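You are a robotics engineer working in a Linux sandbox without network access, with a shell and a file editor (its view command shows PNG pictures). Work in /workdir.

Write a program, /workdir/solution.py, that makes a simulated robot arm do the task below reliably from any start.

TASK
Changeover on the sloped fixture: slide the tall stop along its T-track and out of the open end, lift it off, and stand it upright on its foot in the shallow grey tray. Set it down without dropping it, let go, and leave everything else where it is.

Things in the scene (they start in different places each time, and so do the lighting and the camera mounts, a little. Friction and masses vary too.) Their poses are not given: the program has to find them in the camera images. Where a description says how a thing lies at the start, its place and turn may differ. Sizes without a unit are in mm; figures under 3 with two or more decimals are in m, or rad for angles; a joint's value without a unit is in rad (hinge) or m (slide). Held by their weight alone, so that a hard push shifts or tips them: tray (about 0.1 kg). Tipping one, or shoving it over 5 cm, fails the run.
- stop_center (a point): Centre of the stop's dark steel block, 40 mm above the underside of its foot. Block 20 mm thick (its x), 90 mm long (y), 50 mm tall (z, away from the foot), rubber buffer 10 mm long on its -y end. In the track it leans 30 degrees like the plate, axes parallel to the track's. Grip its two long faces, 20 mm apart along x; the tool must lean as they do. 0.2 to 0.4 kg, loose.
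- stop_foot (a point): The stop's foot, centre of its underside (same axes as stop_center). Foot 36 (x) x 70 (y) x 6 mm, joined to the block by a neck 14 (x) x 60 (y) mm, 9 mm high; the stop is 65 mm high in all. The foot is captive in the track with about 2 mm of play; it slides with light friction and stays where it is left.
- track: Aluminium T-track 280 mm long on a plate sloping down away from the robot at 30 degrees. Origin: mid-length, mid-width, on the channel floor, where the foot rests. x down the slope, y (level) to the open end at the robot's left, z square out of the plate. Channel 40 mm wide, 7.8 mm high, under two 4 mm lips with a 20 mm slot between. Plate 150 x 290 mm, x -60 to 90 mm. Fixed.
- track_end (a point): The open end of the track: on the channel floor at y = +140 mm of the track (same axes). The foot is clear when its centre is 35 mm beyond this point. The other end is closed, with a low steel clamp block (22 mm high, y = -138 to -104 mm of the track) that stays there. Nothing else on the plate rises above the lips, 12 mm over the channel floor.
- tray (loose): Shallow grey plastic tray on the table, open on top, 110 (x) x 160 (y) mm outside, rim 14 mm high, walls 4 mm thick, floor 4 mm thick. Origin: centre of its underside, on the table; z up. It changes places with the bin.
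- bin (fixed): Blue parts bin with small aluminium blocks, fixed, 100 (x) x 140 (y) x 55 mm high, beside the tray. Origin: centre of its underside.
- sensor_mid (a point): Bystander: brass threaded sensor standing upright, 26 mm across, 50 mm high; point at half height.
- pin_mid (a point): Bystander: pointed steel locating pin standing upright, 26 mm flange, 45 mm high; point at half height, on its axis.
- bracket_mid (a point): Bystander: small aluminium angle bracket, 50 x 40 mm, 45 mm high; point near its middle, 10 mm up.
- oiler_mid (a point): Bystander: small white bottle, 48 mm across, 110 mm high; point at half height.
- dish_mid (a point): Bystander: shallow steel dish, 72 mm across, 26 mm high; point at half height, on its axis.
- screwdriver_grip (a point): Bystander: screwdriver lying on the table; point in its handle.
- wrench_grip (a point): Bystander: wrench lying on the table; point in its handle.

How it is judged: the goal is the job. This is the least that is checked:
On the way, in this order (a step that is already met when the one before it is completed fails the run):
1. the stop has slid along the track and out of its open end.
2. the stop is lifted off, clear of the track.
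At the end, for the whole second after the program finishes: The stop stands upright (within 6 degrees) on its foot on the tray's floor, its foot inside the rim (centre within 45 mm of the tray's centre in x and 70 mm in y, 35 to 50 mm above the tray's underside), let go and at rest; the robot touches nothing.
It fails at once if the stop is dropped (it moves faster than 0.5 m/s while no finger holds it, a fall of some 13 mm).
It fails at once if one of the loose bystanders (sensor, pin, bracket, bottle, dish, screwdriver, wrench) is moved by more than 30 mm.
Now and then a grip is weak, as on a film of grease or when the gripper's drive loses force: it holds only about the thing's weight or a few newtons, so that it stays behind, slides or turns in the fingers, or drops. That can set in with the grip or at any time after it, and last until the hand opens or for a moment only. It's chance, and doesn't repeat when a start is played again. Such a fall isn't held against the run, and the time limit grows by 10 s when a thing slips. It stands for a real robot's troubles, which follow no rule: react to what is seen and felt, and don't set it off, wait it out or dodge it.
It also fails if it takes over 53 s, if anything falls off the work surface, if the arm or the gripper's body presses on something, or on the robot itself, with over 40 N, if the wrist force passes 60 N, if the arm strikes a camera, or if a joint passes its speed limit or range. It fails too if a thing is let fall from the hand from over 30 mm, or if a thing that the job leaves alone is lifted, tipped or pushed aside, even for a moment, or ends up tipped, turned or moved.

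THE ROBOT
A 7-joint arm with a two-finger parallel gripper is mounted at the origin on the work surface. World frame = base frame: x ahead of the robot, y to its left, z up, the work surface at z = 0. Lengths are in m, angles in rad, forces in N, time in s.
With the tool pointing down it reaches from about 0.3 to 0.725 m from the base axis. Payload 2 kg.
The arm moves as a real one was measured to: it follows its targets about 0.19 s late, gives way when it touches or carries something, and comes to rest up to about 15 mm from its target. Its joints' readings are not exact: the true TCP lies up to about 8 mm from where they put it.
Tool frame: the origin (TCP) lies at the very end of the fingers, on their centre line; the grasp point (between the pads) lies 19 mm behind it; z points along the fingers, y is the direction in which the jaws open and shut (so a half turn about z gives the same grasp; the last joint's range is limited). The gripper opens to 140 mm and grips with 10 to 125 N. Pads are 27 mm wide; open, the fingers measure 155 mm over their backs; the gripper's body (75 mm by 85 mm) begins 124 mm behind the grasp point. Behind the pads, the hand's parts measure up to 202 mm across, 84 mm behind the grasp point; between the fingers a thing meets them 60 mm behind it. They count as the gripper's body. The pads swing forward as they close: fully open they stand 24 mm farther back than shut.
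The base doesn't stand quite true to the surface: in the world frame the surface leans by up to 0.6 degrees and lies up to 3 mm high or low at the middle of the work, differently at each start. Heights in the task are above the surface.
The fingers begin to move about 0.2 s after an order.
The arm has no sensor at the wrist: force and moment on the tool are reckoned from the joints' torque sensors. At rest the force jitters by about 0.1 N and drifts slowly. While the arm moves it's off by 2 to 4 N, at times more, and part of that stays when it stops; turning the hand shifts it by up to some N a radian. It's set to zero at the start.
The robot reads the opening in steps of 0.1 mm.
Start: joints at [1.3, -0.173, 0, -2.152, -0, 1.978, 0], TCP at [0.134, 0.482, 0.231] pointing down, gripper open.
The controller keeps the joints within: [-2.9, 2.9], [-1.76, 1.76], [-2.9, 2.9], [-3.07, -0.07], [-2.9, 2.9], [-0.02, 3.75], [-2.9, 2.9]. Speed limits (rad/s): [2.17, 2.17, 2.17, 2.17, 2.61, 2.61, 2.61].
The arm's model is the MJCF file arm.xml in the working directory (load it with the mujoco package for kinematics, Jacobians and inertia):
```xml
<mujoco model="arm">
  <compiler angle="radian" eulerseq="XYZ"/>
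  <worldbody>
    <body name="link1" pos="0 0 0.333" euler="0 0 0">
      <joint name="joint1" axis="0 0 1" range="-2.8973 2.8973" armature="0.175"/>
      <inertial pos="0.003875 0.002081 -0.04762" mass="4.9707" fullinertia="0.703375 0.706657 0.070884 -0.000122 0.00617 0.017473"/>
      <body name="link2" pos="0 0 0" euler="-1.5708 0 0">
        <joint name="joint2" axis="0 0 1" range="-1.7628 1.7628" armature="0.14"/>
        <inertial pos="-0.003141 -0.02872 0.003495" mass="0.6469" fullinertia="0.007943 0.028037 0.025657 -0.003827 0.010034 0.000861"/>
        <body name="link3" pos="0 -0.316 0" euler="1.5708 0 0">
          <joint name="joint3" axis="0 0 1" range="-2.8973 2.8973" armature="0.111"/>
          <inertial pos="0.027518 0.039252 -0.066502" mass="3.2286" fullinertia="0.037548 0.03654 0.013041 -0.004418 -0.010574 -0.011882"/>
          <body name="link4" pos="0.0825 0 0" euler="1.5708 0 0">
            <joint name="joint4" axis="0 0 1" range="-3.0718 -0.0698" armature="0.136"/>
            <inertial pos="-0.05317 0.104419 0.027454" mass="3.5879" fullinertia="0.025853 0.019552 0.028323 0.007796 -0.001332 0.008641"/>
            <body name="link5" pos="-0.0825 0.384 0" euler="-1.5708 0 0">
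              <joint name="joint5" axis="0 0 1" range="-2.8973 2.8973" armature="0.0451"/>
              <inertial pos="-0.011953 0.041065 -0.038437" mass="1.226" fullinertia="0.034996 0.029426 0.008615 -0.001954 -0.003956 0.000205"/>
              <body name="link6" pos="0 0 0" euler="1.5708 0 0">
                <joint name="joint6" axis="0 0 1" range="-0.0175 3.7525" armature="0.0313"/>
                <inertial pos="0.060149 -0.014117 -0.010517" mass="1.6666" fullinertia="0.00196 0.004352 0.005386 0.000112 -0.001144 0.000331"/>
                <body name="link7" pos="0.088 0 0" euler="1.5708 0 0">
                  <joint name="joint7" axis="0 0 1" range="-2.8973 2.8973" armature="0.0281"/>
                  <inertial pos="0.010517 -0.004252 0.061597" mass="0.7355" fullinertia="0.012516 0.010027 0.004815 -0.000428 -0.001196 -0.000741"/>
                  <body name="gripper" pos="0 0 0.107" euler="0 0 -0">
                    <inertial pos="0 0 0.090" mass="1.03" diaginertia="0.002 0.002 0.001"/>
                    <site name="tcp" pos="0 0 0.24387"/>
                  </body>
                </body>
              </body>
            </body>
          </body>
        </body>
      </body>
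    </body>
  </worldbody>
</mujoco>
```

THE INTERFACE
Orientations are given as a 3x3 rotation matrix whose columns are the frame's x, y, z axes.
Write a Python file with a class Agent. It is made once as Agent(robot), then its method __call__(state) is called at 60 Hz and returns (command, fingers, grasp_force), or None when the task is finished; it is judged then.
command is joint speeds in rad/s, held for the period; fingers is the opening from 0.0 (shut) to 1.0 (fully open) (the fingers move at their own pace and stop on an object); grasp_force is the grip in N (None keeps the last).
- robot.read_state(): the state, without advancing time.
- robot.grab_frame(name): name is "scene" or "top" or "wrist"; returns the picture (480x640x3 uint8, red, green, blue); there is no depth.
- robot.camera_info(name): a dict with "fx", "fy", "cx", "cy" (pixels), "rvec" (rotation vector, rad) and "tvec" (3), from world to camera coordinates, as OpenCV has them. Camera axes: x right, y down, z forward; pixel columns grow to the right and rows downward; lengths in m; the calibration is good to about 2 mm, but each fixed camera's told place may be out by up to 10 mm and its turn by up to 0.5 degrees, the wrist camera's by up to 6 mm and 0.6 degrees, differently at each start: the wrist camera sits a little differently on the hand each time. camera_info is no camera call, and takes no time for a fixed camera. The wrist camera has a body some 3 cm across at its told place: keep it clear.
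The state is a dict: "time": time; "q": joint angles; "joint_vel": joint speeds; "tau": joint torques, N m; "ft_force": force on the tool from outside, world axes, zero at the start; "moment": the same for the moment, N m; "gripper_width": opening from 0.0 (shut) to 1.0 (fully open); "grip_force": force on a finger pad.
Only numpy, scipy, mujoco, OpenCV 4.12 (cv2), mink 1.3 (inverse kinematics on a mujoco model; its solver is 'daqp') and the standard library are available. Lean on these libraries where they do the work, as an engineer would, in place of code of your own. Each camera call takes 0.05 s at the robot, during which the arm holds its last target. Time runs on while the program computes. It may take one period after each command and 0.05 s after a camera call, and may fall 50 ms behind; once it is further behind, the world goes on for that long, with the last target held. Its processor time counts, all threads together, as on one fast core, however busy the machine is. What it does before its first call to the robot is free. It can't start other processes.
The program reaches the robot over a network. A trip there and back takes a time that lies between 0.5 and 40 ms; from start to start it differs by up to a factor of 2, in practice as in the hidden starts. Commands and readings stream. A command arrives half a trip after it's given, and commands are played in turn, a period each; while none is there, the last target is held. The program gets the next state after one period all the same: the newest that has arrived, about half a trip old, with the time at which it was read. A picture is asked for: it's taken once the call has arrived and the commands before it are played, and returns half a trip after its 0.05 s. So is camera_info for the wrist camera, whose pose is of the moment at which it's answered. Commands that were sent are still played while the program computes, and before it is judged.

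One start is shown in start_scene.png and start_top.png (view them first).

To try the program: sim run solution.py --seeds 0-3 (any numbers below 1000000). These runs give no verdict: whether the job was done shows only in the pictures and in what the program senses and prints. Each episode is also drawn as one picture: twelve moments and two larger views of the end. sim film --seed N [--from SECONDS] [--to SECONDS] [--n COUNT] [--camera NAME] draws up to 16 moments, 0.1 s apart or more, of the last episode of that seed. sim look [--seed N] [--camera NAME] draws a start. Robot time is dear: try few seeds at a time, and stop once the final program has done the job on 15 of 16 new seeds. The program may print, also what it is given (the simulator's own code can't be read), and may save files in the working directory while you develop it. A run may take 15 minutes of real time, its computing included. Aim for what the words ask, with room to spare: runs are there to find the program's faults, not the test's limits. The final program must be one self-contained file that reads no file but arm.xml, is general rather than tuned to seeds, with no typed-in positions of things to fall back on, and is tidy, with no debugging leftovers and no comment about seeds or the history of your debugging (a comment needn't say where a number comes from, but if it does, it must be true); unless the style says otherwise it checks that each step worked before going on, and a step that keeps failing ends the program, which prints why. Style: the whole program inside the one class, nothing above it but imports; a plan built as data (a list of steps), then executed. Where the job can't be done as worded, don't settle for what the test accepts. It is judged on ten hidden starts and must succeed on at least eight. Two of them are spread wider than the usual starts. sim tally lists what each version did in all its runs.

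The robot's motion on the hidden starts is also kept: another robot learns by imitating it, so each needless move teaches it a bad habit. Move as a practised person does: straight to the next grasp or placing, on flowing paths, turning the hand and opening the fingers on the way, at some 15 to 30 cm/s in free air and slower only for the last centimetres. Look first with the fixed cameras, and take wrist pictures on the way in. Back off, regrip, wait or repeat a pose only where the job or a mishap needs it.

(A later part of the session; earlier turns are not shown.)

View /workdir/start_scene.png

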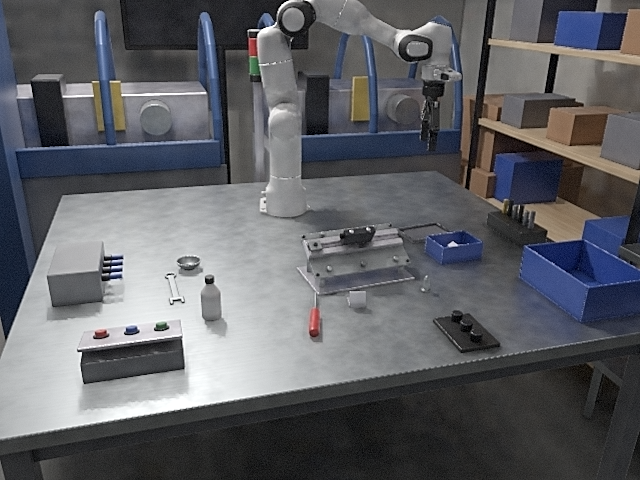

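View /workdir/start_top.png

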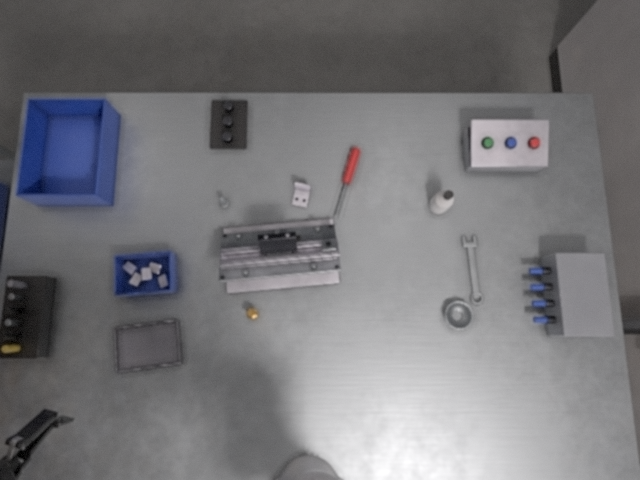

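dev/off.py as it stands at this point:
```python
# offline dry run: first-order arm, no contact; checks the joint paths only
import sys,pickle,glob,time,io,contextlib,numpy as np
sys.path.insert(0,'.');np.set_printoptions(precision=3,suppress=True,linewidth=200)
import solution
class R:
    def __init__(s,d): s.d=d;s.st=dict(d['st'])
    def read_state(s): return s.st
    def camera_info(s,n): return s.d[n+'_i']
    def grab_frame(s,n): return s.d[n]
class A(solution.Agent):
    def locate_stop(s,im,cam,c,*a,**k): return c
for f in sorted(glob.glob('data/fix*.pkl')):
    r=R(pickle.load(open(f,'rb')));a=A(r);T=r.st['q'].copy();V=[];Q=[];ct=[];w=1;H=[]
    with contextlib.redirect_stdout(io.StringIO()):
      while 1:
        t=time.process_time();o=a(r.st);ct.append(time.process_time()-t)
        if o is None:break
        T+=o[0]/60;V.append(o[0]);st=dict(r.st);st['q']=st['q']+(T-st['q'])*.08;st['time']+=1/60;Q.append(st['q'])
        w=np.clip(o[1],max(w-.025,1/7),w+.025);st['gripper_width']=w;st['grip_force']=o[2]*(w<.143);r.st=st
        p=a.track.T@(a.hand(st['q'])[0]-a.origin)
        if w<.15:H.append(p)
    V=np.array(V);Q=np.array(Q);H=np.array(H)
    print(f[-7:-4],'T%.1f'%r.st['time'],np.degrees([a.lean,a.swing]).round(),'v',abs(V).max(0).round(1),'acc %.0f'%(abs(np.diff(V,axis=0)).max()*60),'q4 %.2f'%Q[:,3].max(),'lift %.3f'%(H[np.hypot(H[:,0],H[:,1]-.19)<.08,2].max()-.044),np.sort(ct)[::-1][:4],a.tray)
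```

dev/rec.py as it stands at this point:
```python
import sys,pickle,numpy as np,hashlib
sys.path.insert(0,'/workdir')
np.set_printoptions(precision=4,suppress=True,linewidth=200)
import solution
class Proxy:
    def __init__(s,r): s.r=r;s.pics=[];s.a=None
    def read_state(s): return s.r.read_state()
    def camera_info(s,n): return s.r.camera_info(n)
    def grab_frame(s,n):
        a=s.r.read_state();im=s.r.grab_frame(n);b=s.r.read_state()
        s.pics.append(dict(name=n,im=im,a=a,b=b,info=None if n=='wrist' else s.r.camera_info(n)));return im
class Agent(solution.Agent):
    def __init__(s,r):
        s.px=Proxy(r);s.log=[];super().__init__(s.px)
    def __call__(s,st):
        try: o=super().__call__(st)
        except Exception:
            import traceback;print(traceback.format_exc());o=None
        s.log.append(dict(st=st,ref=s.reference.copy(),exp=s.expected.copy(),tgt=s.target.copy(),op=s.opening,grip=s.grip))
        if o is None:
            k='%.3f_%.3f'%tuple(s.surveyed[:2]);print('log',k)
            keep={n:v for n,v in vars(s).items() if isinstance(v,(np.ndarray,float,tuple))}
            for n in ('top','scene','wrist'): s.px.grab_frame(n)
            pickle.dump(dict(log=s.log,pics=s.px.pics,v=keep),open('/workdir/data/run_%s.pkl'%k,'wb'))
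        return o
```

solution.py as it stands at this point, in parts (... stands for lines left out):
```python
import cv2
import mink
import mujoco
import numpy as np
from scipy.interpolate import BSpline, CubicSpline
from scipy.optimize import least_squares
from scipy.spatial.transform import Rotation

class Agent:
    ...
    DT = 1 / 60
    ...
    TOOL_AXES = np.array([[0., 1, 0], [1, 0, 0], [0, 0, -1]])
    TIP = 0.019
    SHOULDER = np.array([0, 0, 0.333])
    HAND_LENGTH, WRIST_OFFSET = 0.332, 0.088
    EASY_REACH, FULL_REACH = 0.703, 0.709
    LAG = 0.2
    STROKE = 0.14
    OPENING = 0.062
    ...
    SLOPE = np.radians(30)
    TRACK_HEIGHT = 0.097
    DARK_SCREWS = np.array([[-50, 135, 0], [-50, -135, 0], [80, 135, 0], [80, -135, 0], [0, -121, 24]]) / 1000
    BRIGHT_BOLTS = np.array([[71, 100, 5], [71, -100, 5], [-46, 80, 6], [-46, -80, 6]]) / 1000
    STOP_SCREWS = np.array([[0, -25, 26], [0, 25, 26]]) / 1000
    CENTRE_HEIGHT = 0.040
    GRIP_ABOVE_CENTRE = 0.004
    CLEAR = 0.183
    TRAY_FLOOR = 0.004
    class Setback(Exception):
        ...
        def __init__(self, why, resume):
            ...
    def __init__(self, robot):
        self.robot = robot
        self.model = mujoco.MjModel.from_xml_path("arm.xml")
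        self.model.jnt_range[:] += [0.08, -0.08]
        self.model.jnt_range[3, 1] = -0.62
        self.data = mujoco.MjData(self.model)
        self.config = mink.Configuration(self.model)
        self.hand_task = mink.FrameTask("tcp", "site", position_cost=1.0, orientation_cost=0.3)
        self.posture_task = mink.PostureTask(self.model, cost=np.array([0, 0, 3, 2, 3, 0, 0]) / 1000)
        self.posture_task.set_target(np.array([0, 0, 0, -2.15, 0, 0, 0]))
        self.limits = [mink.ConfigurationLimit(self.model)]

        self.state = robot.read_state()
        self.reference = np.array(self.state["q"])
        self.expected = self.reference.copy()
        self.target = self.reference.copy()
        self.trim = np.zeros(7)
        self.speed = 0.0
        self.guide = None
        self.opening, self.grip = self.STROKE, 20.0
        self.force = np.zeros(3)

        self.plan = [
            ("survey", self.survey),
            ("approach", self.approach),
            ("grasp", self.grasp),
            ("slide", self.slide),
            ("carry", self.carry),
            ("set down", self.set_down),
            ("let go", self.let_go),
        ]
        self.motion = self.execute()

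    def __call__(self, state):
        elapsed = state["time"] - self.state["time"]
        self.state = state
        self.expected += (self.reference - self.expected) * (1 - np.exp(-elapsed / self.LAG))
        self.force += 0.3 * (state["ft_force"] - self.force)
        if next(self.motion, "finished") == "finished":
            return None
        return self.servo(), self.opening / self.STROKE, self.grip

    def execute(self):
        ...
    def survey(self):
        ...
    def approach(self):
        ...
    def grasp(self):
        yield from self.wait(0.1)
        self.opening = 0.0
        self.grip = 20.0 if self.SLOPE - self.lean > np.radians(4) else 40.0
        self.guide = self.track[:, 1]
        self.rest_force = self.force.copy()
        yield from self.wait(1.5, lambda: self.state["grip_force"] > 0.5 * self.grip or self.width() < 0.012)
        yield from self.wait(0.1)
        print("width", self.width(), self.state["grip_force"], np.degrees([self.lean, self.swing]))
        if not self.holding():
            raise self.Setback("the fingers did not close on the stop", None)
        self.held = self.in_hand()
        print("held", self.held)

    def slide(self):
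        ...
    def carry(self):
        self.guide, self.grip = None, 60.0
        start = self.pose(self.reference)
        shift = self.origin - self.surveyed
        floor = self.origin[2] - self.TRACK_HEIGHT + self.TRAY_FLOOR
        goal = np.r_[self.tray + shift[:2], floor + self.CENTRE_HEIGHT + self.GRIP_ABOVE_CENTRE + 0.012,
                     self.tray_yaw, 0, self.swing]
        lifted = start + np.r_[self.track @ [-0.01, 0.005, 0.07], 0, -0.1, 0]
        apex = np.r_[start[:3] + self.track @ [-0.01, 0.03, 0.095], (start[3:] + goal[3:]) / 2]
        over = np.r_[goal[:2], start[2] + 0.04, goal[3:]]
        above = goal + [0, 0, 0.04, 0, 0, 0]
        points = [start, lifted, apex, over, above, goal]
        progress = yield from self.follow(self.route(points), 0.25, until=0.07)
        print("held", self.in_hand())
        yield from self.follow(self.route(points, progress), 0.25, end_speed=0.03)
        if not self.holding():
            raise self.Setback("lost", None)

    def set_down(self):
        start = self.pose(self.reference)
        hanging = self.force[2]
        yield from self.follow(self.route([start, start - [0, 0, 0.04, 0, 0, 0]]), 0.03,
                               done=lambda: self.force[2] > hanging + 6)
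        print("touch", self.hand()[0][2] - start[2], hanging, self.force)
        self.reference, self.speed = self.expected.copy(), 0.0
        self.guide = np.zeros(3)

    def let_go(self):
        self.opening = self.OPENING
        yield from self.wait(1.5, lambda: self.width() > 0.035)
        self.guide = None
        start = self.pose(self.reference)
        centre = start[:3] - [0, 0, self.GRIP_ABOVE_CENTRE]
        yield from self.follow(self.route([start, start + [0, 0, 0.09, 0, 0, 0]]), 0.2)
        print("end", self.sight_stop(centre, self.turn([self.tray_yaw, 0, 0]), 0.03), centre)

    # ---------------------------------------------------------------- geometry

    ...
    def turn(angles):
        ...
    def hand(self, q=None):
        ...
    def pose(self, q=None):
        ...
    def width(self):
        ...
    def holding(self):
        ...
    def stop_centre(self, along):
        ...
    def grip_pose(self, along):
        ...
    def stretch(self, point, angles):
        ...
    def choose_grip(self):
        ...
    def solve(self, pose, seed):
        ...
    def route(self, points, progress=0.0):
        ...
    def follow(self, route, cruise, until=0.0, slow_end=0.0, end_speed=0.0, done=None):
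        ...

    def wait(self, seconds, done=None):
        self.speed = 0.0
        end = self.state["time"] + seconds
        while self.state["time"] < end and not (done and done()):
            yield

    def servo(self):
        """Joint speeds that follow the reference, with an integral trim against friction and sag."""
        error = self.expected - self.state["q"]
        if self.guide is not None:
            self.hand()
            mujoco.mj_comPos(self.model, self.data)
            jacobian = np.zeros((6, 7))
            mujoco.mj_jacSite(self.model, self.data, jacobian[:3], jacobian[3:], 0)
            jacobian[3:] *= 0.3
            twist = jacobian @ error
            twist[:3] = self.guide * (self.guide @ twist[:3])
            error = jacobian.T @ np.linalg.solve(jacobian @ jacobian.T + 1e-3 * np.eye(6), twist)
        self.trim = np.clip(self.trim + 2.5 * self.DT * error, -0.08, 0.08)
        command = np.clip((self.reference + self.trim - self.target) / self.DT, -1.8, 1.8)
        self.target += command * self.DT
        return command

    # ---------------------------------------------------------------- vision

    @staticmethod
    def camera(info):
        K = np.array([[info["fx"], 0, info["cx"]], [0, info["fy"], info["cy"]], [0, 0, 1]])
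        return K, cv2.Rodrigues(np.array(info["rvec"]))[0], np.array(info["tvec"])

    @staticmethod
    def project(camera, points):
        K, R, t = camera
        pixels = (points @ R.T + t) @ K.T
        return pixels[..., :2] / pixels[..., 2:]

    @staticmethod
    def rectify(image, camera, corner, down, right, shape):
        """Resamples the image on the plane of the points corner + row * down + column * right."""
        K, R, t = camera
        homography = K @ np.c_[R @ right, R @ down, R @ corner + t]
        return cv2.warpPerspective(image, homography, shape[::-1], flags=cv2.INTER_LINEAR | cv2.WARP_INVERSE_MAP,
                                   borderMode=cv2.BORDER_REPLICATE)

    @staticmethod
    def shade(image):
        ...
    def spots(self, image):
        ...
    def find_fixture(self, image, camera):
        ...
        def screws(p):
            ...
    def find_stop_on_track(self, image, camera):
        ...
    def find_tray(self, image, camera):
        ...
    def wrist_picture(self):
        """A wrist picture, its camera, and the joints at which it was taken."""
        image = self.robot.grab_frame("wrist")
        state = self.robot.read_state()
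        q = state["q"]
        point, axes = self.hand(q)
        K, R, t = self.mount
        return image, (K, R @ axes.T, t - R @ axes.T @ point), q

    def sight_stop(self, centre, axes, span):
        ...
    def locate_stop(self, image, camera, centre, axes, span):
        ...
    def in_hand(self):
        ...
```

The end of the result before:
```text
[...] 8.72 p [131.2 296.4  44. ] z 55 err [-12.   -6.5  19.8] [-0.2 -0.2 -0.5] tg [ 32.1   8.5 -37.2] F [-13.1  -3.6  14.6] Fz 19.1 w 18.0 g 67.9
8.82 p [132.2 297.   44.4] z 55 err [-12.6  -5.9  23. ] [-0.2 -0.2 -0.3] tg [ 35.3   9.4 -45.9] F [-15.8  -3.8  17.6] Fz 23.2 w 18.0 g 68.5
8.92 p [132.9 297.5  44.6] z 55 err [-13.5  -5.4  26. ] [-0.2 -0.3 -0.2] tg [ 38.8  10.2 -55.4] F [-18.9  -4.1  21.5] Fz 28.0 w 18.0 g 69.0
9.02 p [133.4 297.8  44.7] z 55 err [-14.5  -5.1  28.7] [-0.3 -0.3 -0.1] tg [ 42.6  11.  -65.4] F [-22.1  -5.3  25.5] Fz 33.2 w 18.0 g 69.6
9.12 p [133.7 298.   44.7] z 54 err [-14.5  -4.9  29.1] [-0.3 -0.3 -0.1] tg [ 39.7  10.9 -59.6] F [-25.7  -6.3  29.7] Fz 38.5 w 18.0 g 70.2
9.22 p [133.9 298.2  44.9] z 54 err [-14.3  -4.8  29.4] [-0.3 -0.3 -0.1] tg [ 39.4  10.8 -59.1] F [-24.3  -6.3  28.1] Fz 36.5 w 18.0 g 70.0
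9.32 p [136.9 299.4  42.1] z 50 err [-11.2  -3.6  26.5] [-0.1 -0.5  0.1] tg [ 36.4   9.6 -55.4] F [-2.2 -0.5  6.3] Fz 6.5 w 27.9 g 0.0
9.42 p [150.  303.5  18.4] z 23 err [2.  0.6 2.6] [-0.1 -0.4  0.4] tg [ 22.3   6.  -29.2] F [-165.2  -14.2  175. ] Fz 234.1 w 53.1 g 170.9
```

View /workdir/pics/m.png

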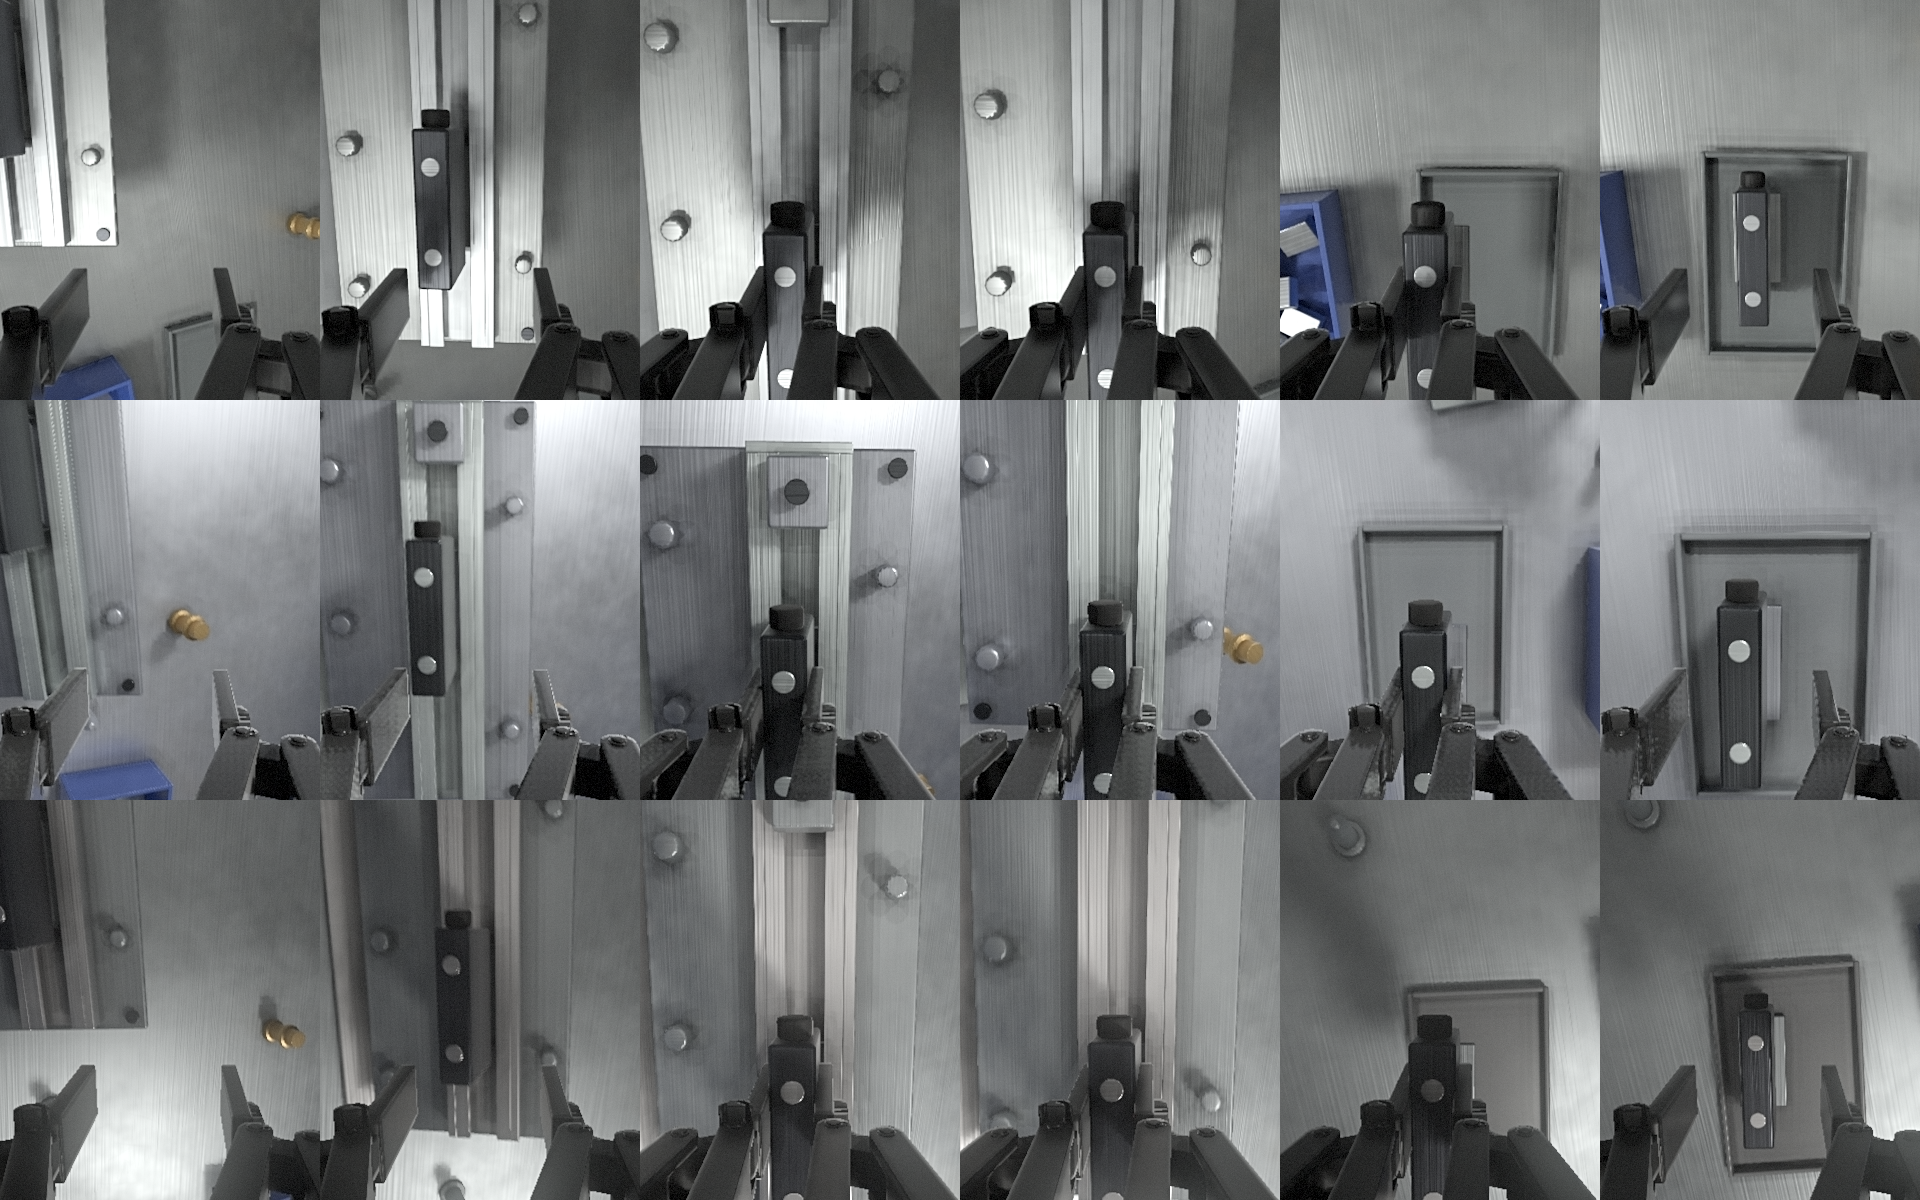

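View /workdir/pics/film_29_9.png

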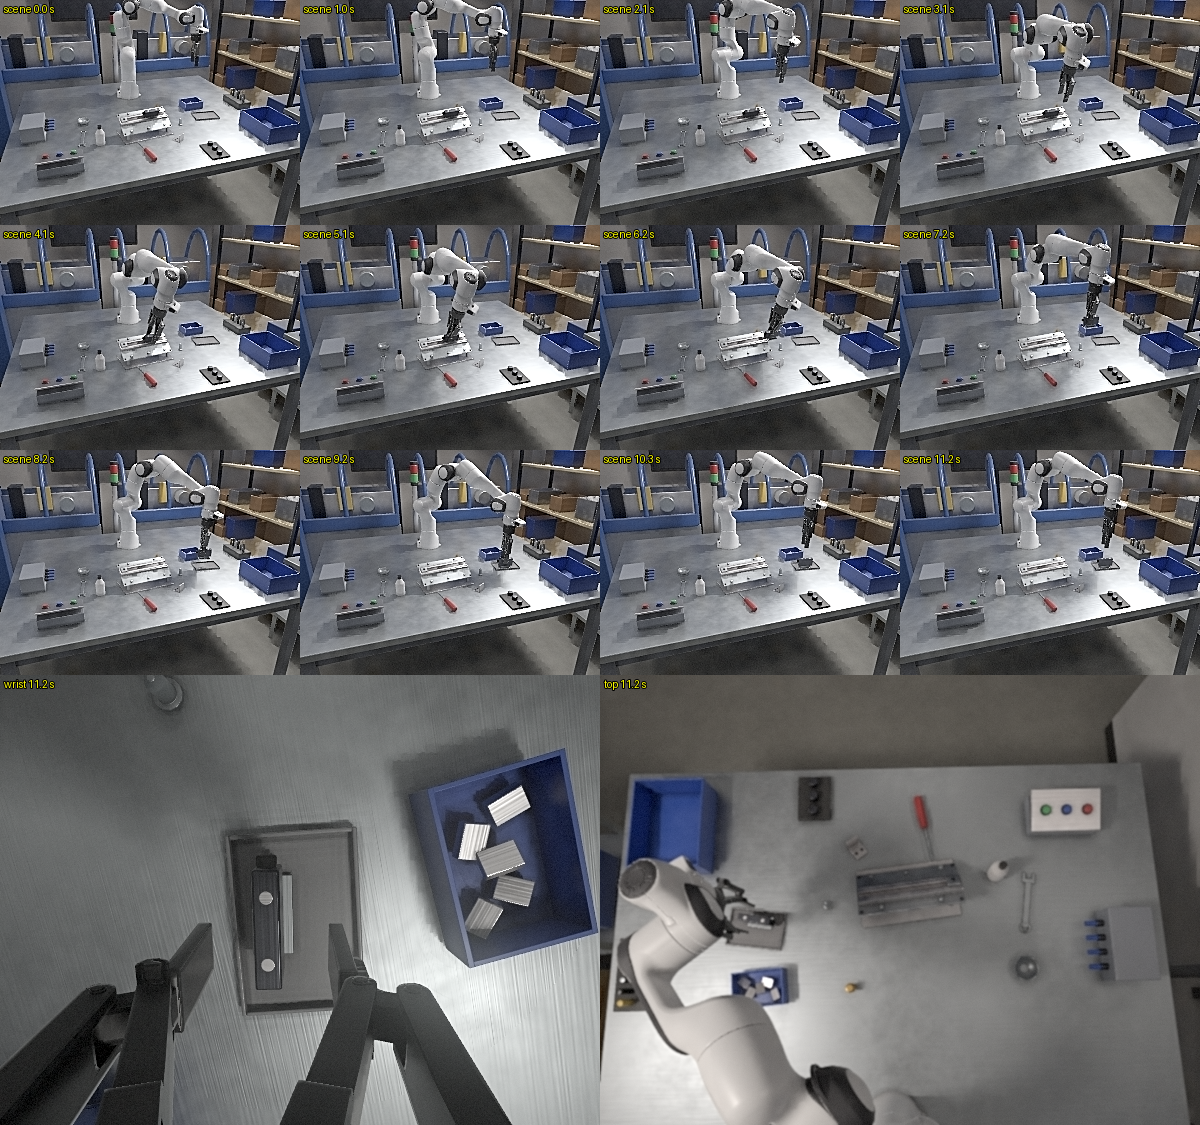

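```bash
cd /workdir; cat > dev/ident.py <<'E'
import pickle,glob,numpy as np,mujoco,sys
from scipy.optimize import least_squares
from scipy.signal import savgol_filter
np.set_printoptions(precision=3,suppress=True,linewidth=200)
m=mujoco.MjModel.from_xml_path('arm.xml');D=mujoco.MjData(m)
def prep(f):
    d=pickle.load(open(f,'rb'));L=d['log'];t=np.array([l['st']['time'] for l in L]);g=lambda k:np.array([l['st'][k] for l in L])
    q,qd,F,Mo=g('q'),g('joint_vel'),g('ft_force'),g('moment');tg=np.array([l['tgt'] for l in L]);gf=g('grip_force')
    # target timeline: held across gaps
    tt=[];tv=[]
    for i in range(len(t)):
        tt+= [t[i],t[i]+1/60-1e-3];tv+=[tg[i-1] if i else tg[0],tg[i]]
    tt=np.maximum.accumulate(tt)
    qdd=np.gradient(savgol_filter(qd,5,2,axis=0),t,axis=0)
    J=[];Mq=[]
    for i in range(len(t)):
        D.qpos[:]=q[i];D.qvel[:]=qd[i];mujoco.mj_forward(m,D);j=np.zeros((6,7));mujoco.mj_jacSite(m,D,j[:3],j[3:],0);J.append(j)
        r=np.zeros(7);mujoco.mj_mulM(m,D,r,qdd[i]);Mq.append(r)
    gap=np.r_[np.diff(t),1]>.03;ok=np.convolve(gap,np.ones(7),'same')==0
    ok&=t<t[np.argmax(gf>5)]-.1
    return dict(t=t,q=q,qd=qd,J=np.array(J),Mq=np.array(Mq),tt=tt,tv=np.array(tv),ok=ok,F=F)
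R=[prep(f) for f in sorted(glob.glob('data/run_*.pkl'))]
def res(p,split=False):
    Kq,Dq,fr,kx,dx,dl=p[:7],p[7:14],p[14:21],p[21:23],p[23:25],p[25];o=[]
    for r in R:
        e=np.array([np.interp(r['t']-dl,r['tt'],v) for v in r['tv'].T]).T-r['q'];J=r['J']
        w=np.einsum('nij,nj->ni',J,e)*np.repeat(kx,3)-np.einsum('nij,nj->ni',J,r['qd'])*np.repeat(dx,3)
        x=Kq*e-Dq*r['qd']+np.einsum('nij,ni->nj',J,w)-fr*np.sign(r['qd'])-r['Mq']
        o.append((x*(abs(r['qd'])>.02))[r['ok']])
    o=np.vstack(o);return o if split else o.ravel()
p0=np.r_[40,30,50,25,35,25,10,4,6,5,5,3,2,1,[.5]*7,750,15,37,2,.05]
print('guess',res(p0,1).std(0))
for name,fix in (('Kq fixed',range(7)),):
    free=[i for i in range(26) if i not in fix]
    def full(x):p=p0.copy();p[free]=x;return p
    s=least_squares(lambda x:res(full(x)),p0[free],x_scale=p0[free],loss='soft_l1',f_scale=.2);p=full(s.x)
    print(name,p[:7],p[7:14],p[14:21],p[21:],res(p,1).std(0),res(p,1).mean(0),sep='\n')
free=list(range(1,26));s=least_squares(lambda x:res(full(x)),p0[free],x_scale=p0[free],loss='soft_l1',f_scale=.2);p=full(s.x)
print(p[:7],p[7:14],p[14:21],p[21:],res(p,1).std(0),sep='\n')
E
python dev/ident.py
```

```text
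guess [4.256 1.633 3.335 4.916 2.87  3.515 0.226]
Kq fixed
[40. 30. 50. 25. 35. 25. 10.]
[7.368 6.922 1.387 5.462 5.491 4.647 1.706]
[0.491 0.435 0.88  0.995 1.002 0.724 0.19 ]
[83.192  9.703  9.166  1.442  0.05 ]
[0.796 0.567 0.862 0.454 0.132 0.181 0.098]
[ 0.032  0.057  0.399 -0.154 -0.067 -0.053 -0.009]
[40.    42.701 -7.082  5.06  -1.272  6.021  2.477]
[ 6.976  9.454 -6.861  0.809 -0.658  0.436  0.393]
[0.406 0.732 0.123 0.401 0.236 0.403 0.09 ]
[67.383  8.172 10.831  1.74   0.05 ]
[0.808 0.526 0.659 0.303 0.054 0.097 0.018]
```

```bash
cd /workdir; cat > dev/ident2.py <<'E'
import pickle,glob,numpy as np,mujoco,sys
np.set_printoptions(precision=3,suppress=True,linewidth=200)
m=mujoco.MjModel.from_xml_path('arm.xml');D=mujoco.MjData(m)
def prep(f):
    d=pickle.load(open(f,'rb'));L=d['log'];t=np.array([l['st']['time'] for l in L]);g=lambda k:np.array([l['st'][k] for l in L])
    q,qd,tau=g('q'),g('joint_vel'),g('tau');tg=np.array([l['tgt'] for l in L]);B=[]
    for i in range(len(t)):
        D.qpos[:]=q[i];D.qvel[:]=0;mujoco.mj_forward(m,D);B.append(D.qfrc_bias.copy())
    gap=np.r_[np.diff(t),1]>.03;ok=np.convolve(gap,np.ones(15),'same')==0;ok&=t<9
    return dict(t=t,q=q,qd=qd,tg=tg,ok=ok,u=tau-np.array(B))
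R=[prep(f) for f in sorted(glob.glob('data/run_*.pkl'))]
for j in range(7):
  for r in R:
    best=[]
    for dl in np.arange(0,.16,.005):
        e=np.interp(r['t']-dl,r['t'],r['tg'][:,j])-r['q'][:,j];qd=r['qd'][:,j];ok=r['ok']&(abs(qd)>.015)
        if ok.sum()<20:continue
        A=np.c_[qd,np.sign(qd),r['u'][:,j],np.ones(len(e))][ok];x=np.linalg.lstsq(A,e[ok])[0];best.append((np.std(A@x-e[ok]),dl,*x))
    if best: print(j,np.array(min(best))*1e3,np.array(best[8])*1e3)
r=R[0]
for i in range(0,140,4): print('%.2f'%r['t'][i],(r['tg'][i]-r['q'][i])[[0,1,3]],r['qd'][i][[0,1,3]],r['u'][i][[0,1,3]])
E
python dev/ident2.py
```

```text
0 [  4.956 155.     99.271  -1.202   2.862  -4.175] [  9.812  40.    200.734  -4.279   7.58   -9.844]
0 [  5.034 140.    104.518  -0.622   2.246  -0.071] [  8.144  40.    201.729  -1.464   4.772   0.467]
0 [  6.691 155.     84.374   2.819   1.717  -3.167] [ 12.155  40.    198.34   -1.598   3.629  -4.643]
1 [ 13.231 140.    160.764  13.946   4.195  -4.863] [ 22.105  40.    269.687   6.738   6.731  -2.334]
1 [  8.91  130.    166.571  12.187   1.983  -6.657] [ 15.335  40.    247.617   8.041   9.193   2.41 ]
1 [ 10.619 125.    192.876   6.696   2.919  -7.833] [ 17.333  40.    272.18    1.452   8.307   2.423]
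2 [ 10.495 155.     14.427  13.636  -2.556   8.526] [12.159 40.    70.885 14.007 -1.669  9.314]
2 [ 11.222 155.    -23.552  16.968  -2.623   5.597] [12.314 40.    40.331 17.758 -1.557  6.372]
2 [ 10.094 155.    -11.214  14.647  -0.171   7.785] [11.771 40.    17.878 16.208  0.468  7.367]
3 [ 14.991 155.    162.129  21.38   -0.083  -4.598] [ 37.586  40.    289.438  18.951  -1.38   -4.112]
3 [ 35.713 155.    186.303   2.326   7.077 -15.672] [ 58.782  40.    290.073  15.295   0.685 -13.123]
3 [ 13.885 155.    161.859  13.966   2.071  -9.987] [ 40.762  40.    273.365  15.15    3.701 -10.307]
4 [  6.794 155.    101.307   9.295   6.332   0.861] [  9.548  40.    214.121   2.71   14.09   -2.419]
4 [  2.824 130.     94.321  26.337  -6.402   2.229] [  4.805  40.    183.207  22.622  -2.634   1.644]
4 [  2.688 140.     75.367  12.132   9.485   4.16 ] [  6.512  40.    134.462  10.8    12.83    2.296]
5 [ 13.846 105.    150.512  -0.483  27.916   4.907] [ 18.532  40.    215.81   -4.78   36.525   7.113]
5 [ 15.111 135.    114.255   0.163  21.826  -0.204] [ 20.099  40.    213.786  -3.487  24.589  -1.703]
5 [ 11.976 145.    122.162  -8.233  25.699  -6.126] [ 21.231  40.    226.995 -10.903  29.438  -7.347]
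6 [  3.696 155.     87.644   1.577  29.175   2.348] [ 15.648  40.    184.089 -22.18  109.775  -7.061]
6 [  4.846 155.     70.312  13.377  -2.124   2.994] [ 11.642  40.    175.281  11.617  17.357   2.172]
6 [  7.646 155.     74.006  17.139   3.545   6.756] [ 18.741  40.    170.379  -1.31   78.531   5.745]
0.00 [0. 0. 0.] [ 0. -0.  0.] [ 0.052  0.221 -0.307]
0.25 [-0.003 -0.002 -0.002] [-0.001  0.    -0.002] [ 0.027  0.239 -0.355]
0.32 [-0.011 -0.009 -0.008] [ 0.002  0.    -0.001] [-0.046  0.279 -0.317]
0.38 [-0.025 -0.019 -0.018] [ 0.001  0.    -0.001] [-0.489  0.014 -0.393]
0.45 [-0.044 -0.033 -0.032] [-0.013 -0.001  0.001] [-1.449 -0.538 -0.712]
0.52 [-0.069 -0.05  -0.048] [-0.073 -0.001 -0.002] [-2.3   -1.262 -1.104]
0.58 [-0.096 -0.069 -0.066] [-0.163 -0.033 -0.036] [-2.827 -1.745 -1.477]
0.65 [-0.124 -0.086 -0.081] [-0.27  -0.087 -0.098] [-3.204 -1.996 -1.48 ]
0.72 [-0.15  -0.098 -0.089] [-0.387 -0.149 -0.162] [-3.029 -2.363 -1.36 ]
0.78 [-0.17  -0.102 -0.09 ] [-0.511 -0.205 -0.212] [-3.119 -2.195 -1.644]
0.85 [-0.182 -0.099 -0.084] [-0.624 -0.246 -0.231] [-2.64  -2.346 -0.861]
0.92 [-0.189 -0.089 -0.072] [-0.706 -0.263 -0.227] [-1.815 -2.207 -0.706]
0.98 [-0.19  -0.074 -0.056] [-0.756 -0.257 -0.204] [-0.624 -1.403 -1.467]
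1.05 [-0.189 -0.054 -0.036] [-0.776 -0.229 -0.164] [-0.    -0.79  -1.438]
1.12 [-0.185 -0.03  -0.014] [-0.772 -0.18  -0.11 ] [-0.038 -0.532 -1.213]
1.18 [-0.182 -0.005  0.009] [-0.754 -0.118 -0.047] [ 0.278 -0.682 -0.846]
1.25 [-0.18   0.02   0.033] [-0.708 -0.052 -0.001] [ 0.155 -0.354 -0.68 ]
1.32 [-0.18   0.047  0.061] [-0.673  0.004  0.011] [-0.064 -0.144  0.185]
1.38 [-0.182  0.077  0.093] [-0.663  0.025  0.046] [-0.488  0.668  0.81 ]
1.45 [-0.183  0.109  0.125] [-0.668  0.096  0.143] [-0.618  1.384  1.165]
1.52 [-0.184  0.139  0.156] [-0.672  0.193  0.259] [-0.586  1.869  1.069]
1.58 [-0.183  0.166  0.183] [-0.677  0.298  0.373] [-0.839  2.136  0.594]
1.65 [-0.18   0.189  0.205] [-0.672  0.405  0.479] [-1.206  2.159  0.442]
1.72 [-0.177  0.207  0.225] [-0.667  0.502  0.566] [-1.367  2.561 -0.326]
1.78 [-0.172  0.221  0.241] [-0.657  0.586  0.642] [-1.406  2.359 -0.252]
1.85 [-0.165  0.23   0.254] [-0.642  0.655  0.706] [-1.487  2.119 -0.244]
1.92 [-0.157  0.235  0.266] [-0.623  0.708  0.759] [-1.381  1.729 -0.066]
1.98 [-0.147  0.237  0.27 ] [-0.598  0.741  0.8  ] [-1.444  1.189  0.09 ]
2.05 [-0.137  0.233  0.274] [-0.568  0.762  0.839] [-1.359  0.761  0.221]
2.12 [-0.126  0.23   0.279] [-0.529  0.771  0.852] [-1.313  0.843 -0.282]
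2.18 [-0.116  0.229  0.287] [-0.489  0.759  0.853] [-1.052  0.06   0.289]
2.25 [-0.107  0.231  0.299] [-0.45   0.745  0.863] [-0.935 -0.421  0.554]
2.32 [-0.099  0.237  0.314] [-0.414  0.732  0.887] [-1.197 -0.235  0.511]
2.38 [-0.09   0.245  0.331] [-0.381  0.732  0.921] [-0.46   0.405  0.596]
2.45 [-0.083  0.256  0.348] [-0.349  0.74   0.964] [-1.126  0.908  0.174]
```

```bash
cd /workdir; cat > dev/ident3.py <<'E'
import pickle,glob,numpy as np,mujoco,sys
from scipy.optimize import least_squares
np.set_printoptions(precision=3,suppress=True,linewidth=200)
m=mujoco.MjModel.from_xml_path('arm.xml');D=mujoco.MjData(m);h=1/120
def prep(f):
    d=pickle.load(open(f,'rb'));L=d['log'];t=np.array([l['st']['time'] for l in L]);g=lambda k:np.array([l['st'][k] for l in L])
    q,qd,gf=g('q'),g('joint_vel'),g('grip_force');tg=np.array([l['tgt'] for l in L])
    tt=[];tv=[]
    # commands are issued at the end of any stall (picture) inside the call
    ti=np.r_[t[1:]-1/60,t[-1]]
    for i in range(len(t)): tt+=[ti[i],ti[i]+1/60-1e-3];tv+=[tg[i-1] if i else tg[0],tg[i]]
    T=np.arange(0,t[np.argmax(gf>5)]-.05,h);I=lambda x:np.array([np.interp(T,t,v) for v in x.T]).T
    q,qd=I(q),I(qd);J=[];M=[];C=[]
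    m.opt.gravity[:]=0
    for i in range(len(T)):
        D.qpos[:]=q[i];D.qvel[:]=qd[i];mujoco.mj_forward(m,D);j=np.zeros((6,7));mujoco.mj_jacBody(m,D,j[:3],j[3:],8);J.append(j);C.append(D.qfrc_bias.copy())
        mm=np.zeros((7,7))
        for k in range(7): mujoco.mj_mulM(m,D,mm[k],np.eye(7)[k])
        M.append(mm)
    return dict(T=T,q=q,J=np.array(J),M=np.array(M),C=np.array(C),tt=np.maximum.accumulate(tt),tv=np.array(tv))
R=[prep(f) for f in sorted(glob.glob('data/run_*.pkl'))[:6]]
def sim(P,r):
    n=len(P);Kq,Dq,fr,kx,dx,dl,tf=P[:,:7],P[:,7:14],P[:,14:21],np.repeat(P[:,21:23],3,1),np.repeat(P[:,23:25],3,1),P[:,25],P[:,26:27]
    U=np.array([np.interp(r['T'][None]-dl[:,None],r['tt'],v) for v in r['tv'].T]).transpose(2,1,0)
    q=np.tile(r['q'][0],(n,1));v=q*0;u=q.copy();o=[];E=np.eye(7)
    for i in range(len(r['T'])):
        o.append(q-r['q'][i]);J=r['J'][i];u=u+(U[i]-u)*(h/(h+abs(tf)))
        K=np.einsum('ai,na,aj->nij',J,kx,J)+Kq[:,:,None]*E;B=np.einsum('ai,na,aj->nij',J,dx,J)+(Dq+fr/np.sqrt(v*v+.01**2))[:,:,None]*E
        v=np.linalg.solve(r['M'][i]+h*B,(v@r['M'][i]+h*(np.einsum('nij,nj->ni',K,u-q)-r['C'][i]))[...,None])[...,0];q=q+h*v
    return np.array(o).transpose(1,0,2)[:,::4]
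def res(P): return np.concatenate([sim(P,r) for r in R],1).reshape(len(P),-1)
p0=np.r_[40,30,50,25,35,25,10,4,6,5,5,3,2,1,[.5]*7,400,15,37,2,.07,.05]
print(res(p0[None]).reshape(-1,7).std(0)*1e3)
for free in (list(range(14,27)),list(range(27))):
    def full(X): P=np.tile(p0,(len(X),1));P[:,free]*=np.exp(X);return P
    def jac(x):
        r=res(full(np.vstack([x,x+1e-2*np.eye(len(x))])));return np.vstack([((r[1:]-r[0])/1e-2).T,np.eye(len(x))*.01])
    s=least_squares(lambda x:np.r_[res(full(x[None]))[0],x*.01],np.zeros(len(free)),jac,max_nfev=15);p=full(s.x[None])[0]
    print(p[:7],p[7:14],p[14:21],p[21:],res(p[None]).reshape(-1,7).std(0)*1e3,sep='\n')
E
time python dev/ident3.py
```

```text
[ 4.148  8.386  7.077 12.009  8.105  5.434  7.518]
[40. 30. 50. 25. 35. 25. 10.]
[4. 6. 5. 5. 3. 2. 1.]
[1.402 1.541 0.704 0.727 1.109 0.701 0.311]
[459.697  22.806  33.32    2.769   0.015   0.096]
[3.494 4.198 2.266 4.424 1.819 3.4   3.659]
[26.41  31.423 30.768 17.658 39.575 30.444  4.751]
[4.271 6.845 3.688 4.651 4.033 3.144 0.506]
[0.554 1.231 0.461 0.689 1.119 0.863 0.199]
[411.005  15.997  44.396   3.437   0.052   0.025]
[2.925 3.543 0.896 4.04  1.57  2.252 2.645]

real	0m7.252s
user	0m11.555s
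sys	0m0.147s
```

```bash
cd /workdir; mkdir -p data/old; mv data/run_* data/old/; python - <<'E'
import re
s=open('solution.py').read()
def rep(a,b):
    global s
    assert s.count(a)==1,a
    s=s.replace(a,b)
def between(a,b,new):
    global s
    i=s.index(a);j=s.index(b,i);s=s[:i]+new+s[j:]
rep("    LAG = 0.2\n","""    # The arm's spring, damper, friction and delay, fitted to logged motion.
    JOINT_SPRING, FLANGE_SPRING = np.array([28, 31, 32, 18, 39, 30, 6.]), np.repeat([420., 16], 3)
    JOINT_DAMPER, FLANGE_DAMPER = np.array([4.2, 6.7, 3.8, 4.7, 4, 3, 0.6]), np.repeat([42., 3.3], 3)
    FRICTION = np.array([0.6, 1.2, 0.45, 0.7, 1.0, 0.8, 0.2])
    DELAY = 0.085
""")
rep("        self.expected = self.reference.copy()\n","""        self.smooth, self.smooth_speed = self.reference.copy(), np.zeros(7)
        self.history = deque([(self.state["time"], *self.reference)], maxlen=30)
        self.load, self.payload = 0.0, 0.0
""")
rep("import cv2\n","from collections import deque\n\nimport cv2\n")
rep("""        elapsed = state["time"] - self.state["time"]\n""","")
rep("        self.expected += (self.reference - self.expected) * (1 - np.exp(-elapsed / self.LAG))\n","")
rep("        self.data = mujoco","        self.model.opt.gravity[:] = 0\n        self.data = mujoco")
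between("    def servo(self):","    # -------",'''    def servo(self):
        """Joint speeds that make the soft arm follow the reference: inverse model plus integral trim."""
        accel = 18 ** 2 * (self.reference - self.smooth) - 2 * 18 * self.smooth_speed
        self.smooth_speed = self.smooth_speed + accel * self.DT
        self.smooth = self.smooth + self.smooth_speed * self.DT
        self.load += 0.1 * (self.payload - self.load)
        now = self.robot.read_state()["time"]
        self.history.append((now, *self.smooth))
        times, *joints = np.array(self.history).T
        self.expected = np.array([np.interp(self.state["time"] - self.DELAY, times, joint) for joint in joints])

        self.data.qpos[:], self.data.qvel[:], self.data.qacc[:] = self.smooth, self.smooth_speed, accel
        mujoco.mj_inverse(self.model, self.data)
        flange, tip = np.zeros((2, 6, 7))
        mujoco.mj_jacBody(self.model, self.data, flange[:3], flange[3:], self.model.body("gripper").id)
        mujoco.mj_jacSite(self.model, self.data, tip[:3], tip[3:], 0)
        spring = np.diag(self.JOINT_SPRING) + flange.T * self.FLANGE_SPRING @ flange
        damper = np.diag(self.JOINT_DAMPER) + flange.T * self.FLANGE_DAMPER @ flange
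        torque = (0.7 * self.data.qfrc_inverse + damper @ self.smooth_speed + self.load * tip[2]
                  + self.FRICTION * np.tanh(self.smooth_speed / 0.04))
        self.lead += 0.5 * (np.linalg.solve(spring, torque) - self.lead)

        error = self.expected - self.state["q"]
        if self.guide is not None:
            # In contact only the free direction is trimmed, so that no force builds up.
            twist = np.r_[self.guide * (self.guide @ tip[:3] @ error), np.zeros(3)]
            yielding = np.linalg.solve(spring, tip.T)
            error = yielding @ np.linalg.solve(tip @ yielding + 1e-5 * np.eye(6), twist)
        self.trim = np.clip(self.trim + 1.8 * self.DT * error, -0.05, 0.05)
        command = (self.smooth + self.lead + self.trim - self.target) / self.DT
        command *= 1.9 / max(np.abs(command).max(), 1.9)
        self.target += command * self.DT
        return command

''')
rep("        self.trim = np.zeros(7)\n","        self.lead, self.trim = np.zeros((2, 7))\n")
rep('q = state["q"]\n','q = state["q"] - 0.05 * state["joint_vel"]\n')
rep("self.guide, self.grip = None, 60.0","self.guide, self.grip, self.payload = None, 60.0, 3.0")
rep("""        floor = self.origin[2] - self.TRACK_HEIGHT + self.TRAY_FLOOR
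        goal = np.r_[self.tray + shift[:2], floor + self.CENTRE_HEIGHT + self.GRIP_ABOVE_CENTRE + 0.012,
""","""        self.down = self.grasp_z - 0.082
        goal = np.r_[self.tray + shift[:2], self.down + 0.02,
""")
rep("        self.held = self.in_hand()\n","        self.grasp_z = self.hand()[0][2]\n        self.held = self.in_hand()\n")
rep("end_speed=0.03)","end_speed=0.04)")
between("    def set_down(self):","    def let_go",'''    def set_down(self):
        start = self.pose(self.reference)
        forces = []

        def landed():
            forces.append(self.force[2])
            stalled = self.hand()[0][2] - self.hand(self.expected)[0][2]
            return self.force[2] > min(forces) + 6 and stalled > 0.002

        yield from self.follow(self.route([start, start - [0, 0, 0.05, 0, 0, 0]]), 0.04, done=landed)
        print("touch", self.hand()[0][2] - self.down, min(forces), self.force)
        self.reference, self.speed, self.payload = self.state["q"].copy(), 0.0, 0.0
        self.guide = np.zeros(3)

''')
open('solution.py','w').write(s)
E
sed -i 's/exp=s.expected.copy()/exp=getattr(s,"expected",s.reference).copy()/' dev/rec.py
python dev/off.py | head -8; sim run dev/rec.py --seeds 2-5
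```

```text
000 T9.7 [30.  0.] v [0.8 1.  0.1 1.1 0.2 1.1 0.8] acc 66 q4 -1.51 lift 0.078 [0.191 0.034 0.023 0.021] [0.609 0.35 ]
001 T10.4 [30. -2.] v [0.7 1.9 0.4 1.9 0.4 1.6 0.9] acc 151 q4 -0.81 lift 0.056 [0.197 0.031 0.02  0.015] [0.358 0.325]
002 T9.7 [29. 26.] v [1.7 1.8 1.5 1.9 0.4 1.5 0.9] acc 104 q4 -0.81 lift 0.059 [0.174 0.031 0.019 0.018] [0.587 0.245]
003 T9.3 [30.  0.] v [0.8 1.1 0.1 1.1 0.2 1.1 0.9] acc 66 q4 -1.60 lift 0.094 [0.171 0.032 0.018 0.017] [0.61 0.28]
004 T10.8 [22. 35.] v [1.3 1.9 1.3 1.9 1.5 1.6 1.8] acc 106 q4 -0.81 lift 0.052 [0.185 0.033 0.019 0.018] [0.385 0.282]
005 T10.5 [22. 10.] v [0.7 1.3 0.4 1.9 0.3 1.3 0.8] acc 107 q4 -0.82 lift 0.056 [0.164 0.029 0.019 0.018] [0.532 0.392]
006 T9.8 [29. 19.] v [1.1 1.4 0.9 1.9 0.4 1.6 0.9] acc 78 q4 -0.81 lift 0.058 [0.162 0.031 0.019 0.019] [0.53  0.417]
007 T10.1 [30.  0.] v [0.8 1.9 0.3 1.9 0.2 1.6 0.8] acc 109 q4 -0.81 lift 0.055 [0.201 0.029 0.02  0.018] [0.386 0.218]
seed 2: ran (11.79 s, 0.11 s of it while the program computed)
  peaks (forces smoothed over 0.04 s; joint_speed as a share of its limit): {'wrist_N': 7.25, 'joint_speed': 0.7}
  printed:
    0.00 survey
    [ 0.6081 -0.0184  0.097 ] -0.1617781176763713 0.016999999999999987 [0.5873 0.2451] -0.10471975511965978
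    0.22 approach
    score 0.81
    shift [ 0.0013 -0.0073 -0.0068]
    score 0.83
    shift [0.0006 0.0017 0.0004]
    4.17 grasp
    width 0.019055 40.61475098133087 [29. 25.]
    score 0.74
    held [-0.0006  0.0021 -0.0023]
    4.78 slide
    score 0.71
    held [-0.0005  0.0023 -0.0025]
    6.47 carry
    score 0.46
    held None
    8.38 set down
    touch 0.004531752925956506 -3.764464486921499 [-0.4731 -1.4594  2.8592]
    9.12 let go
    score 0.71
    end [0.5903 0.2444 0.0503] [0.5887 0.2428 0.0472]
    The stop stands in the tray.
    log 0.608_-0.018
seed 3: ran (11.08 s, 0.13 s of it while the program computed)
  peaks (forces smoothed over 0.04 s; joint_speed as a share of its limit): {'wrist_N': 8.51, 'joint_speed': 0.36}
  printed:
    0.00 survey
    [ 0.4441 -0.0242  0.097 ] 0.03312931374043027 -0.01100000000000001 [0.61 0.28] 0.0
    0.23 approach
    score 0.84
    shift [ 0.0089 -0.0019 -0.0011]
    score 0.61
    shift [ 0.0004  0.0003 -0.0009]
    3.70 grasp
    width 0.018746000000000002 42.00532257556915 [30.  0.]
    score 0.44
    held None
    4.32 slide
    score 0.41
    held None
    6.17 carry
    score 0.50
    held None
    7.84 set down
    touch 0.006094708186177494 -5.6649479978991195 [-1.5726 -2.1366  0.6382]
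    8.44 let go
    score 0.50
    end None [0.6164 0.2782 0.051 ]
    The stop stands in the tray.
    log 0.444_-0.024
seed 4: ran (12.76 s, 0.1 s of it while the program computed)
  peaks (forces smoothed over 0.04 s; joint_speed as a share of its limit): {'wrist_N': 11.44, 'joint_speed': 0.67}
  printed:
    0.00 survey
    [ 0.6362 -0.0688  0.097 ] -0.1732980701707903 -0.017000000000000015 [0.385  0.2825] 0.0
    0.19 approach
    score 0.66
    shift [ 0.0119 -0.009   0.0046]
    score 0.90
    shift [ 0.0059  0.0062 -0.0067]
    4.39 grasp
    width 0.023896 20.439319884480938 [19.5 33. ]
    score 0.78
    held [ 0.0034  0.0033 -0.0076]
    4.97 slide
    score 0.80
    held [ 0.0025 -0.005  -0.003 ]
    6.86 carry
    score 0.78
    held [ 0.0021  0.0139 -0.014 ]
    9.34 set down
    touch 0.0029834326515000356 -3.4827927759686927 [ 1.5481 -2.0588  2.8116]
    10.14 let go
    score 0.91
    end [0.4071 0.2785 0.044 ] [0.4046 0.2825 0.0461]
    The stop stands in the tray.
    log 0.636_-0.069
seed 5: ran (12.4 s, 0.1 s of it while the program computed)
  peaks (forces smoothed over 0.04 s; joint_speed as a share of its limit): {'wrist_N': 17.7, 'joint_speed': 0.6}
  printed:
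    0.00 survey
    [ 0.6151 -0.0809  0.097 ] -0.08822083086348799 -0.017000000000000015 [0.5323 0.3916] -0.10471975511965978
    0.19 approach
    score 0.77
    shift [ 0.0108 -0.0136 -0.0037]
    score 0.89
    shift [0.0013 0.0013 0.0009]
    4.33 grasp
    width 0.02266 20.252036950270778 [21.  7.]
    score 0.73
    held [ 0.0009  0.     -0.0035]
    4.92 slide
    score 0.64
    held [ 0.0003 -0.0052  0.0027]
    6.80 carry
    score 0.65
    held [-0.0011 -0.0023 -0.0015]
    9.06 set down
    touch 0.005283385300008672 -2.7744447493474373 [ 0.1194 -2.0285  3.7158]
    9.78 let go
    score 0.75
    end [0.5411 0.3776 0.0482] [0.5426 0.3795 0.0457]
    The stop stands in the tray.
    log 0.615_-0.081
seed 2 drawn, picture: /workdir/pics/film_33_2.png
seed 3 drawn, picture: /workdir/pics/film_33_3.png
seed 4 drawn, picture: /workdir/pics/film_33_4.png
seed 5 drawn, picture: /workdir/pics/film_33_5.png
4 run
```

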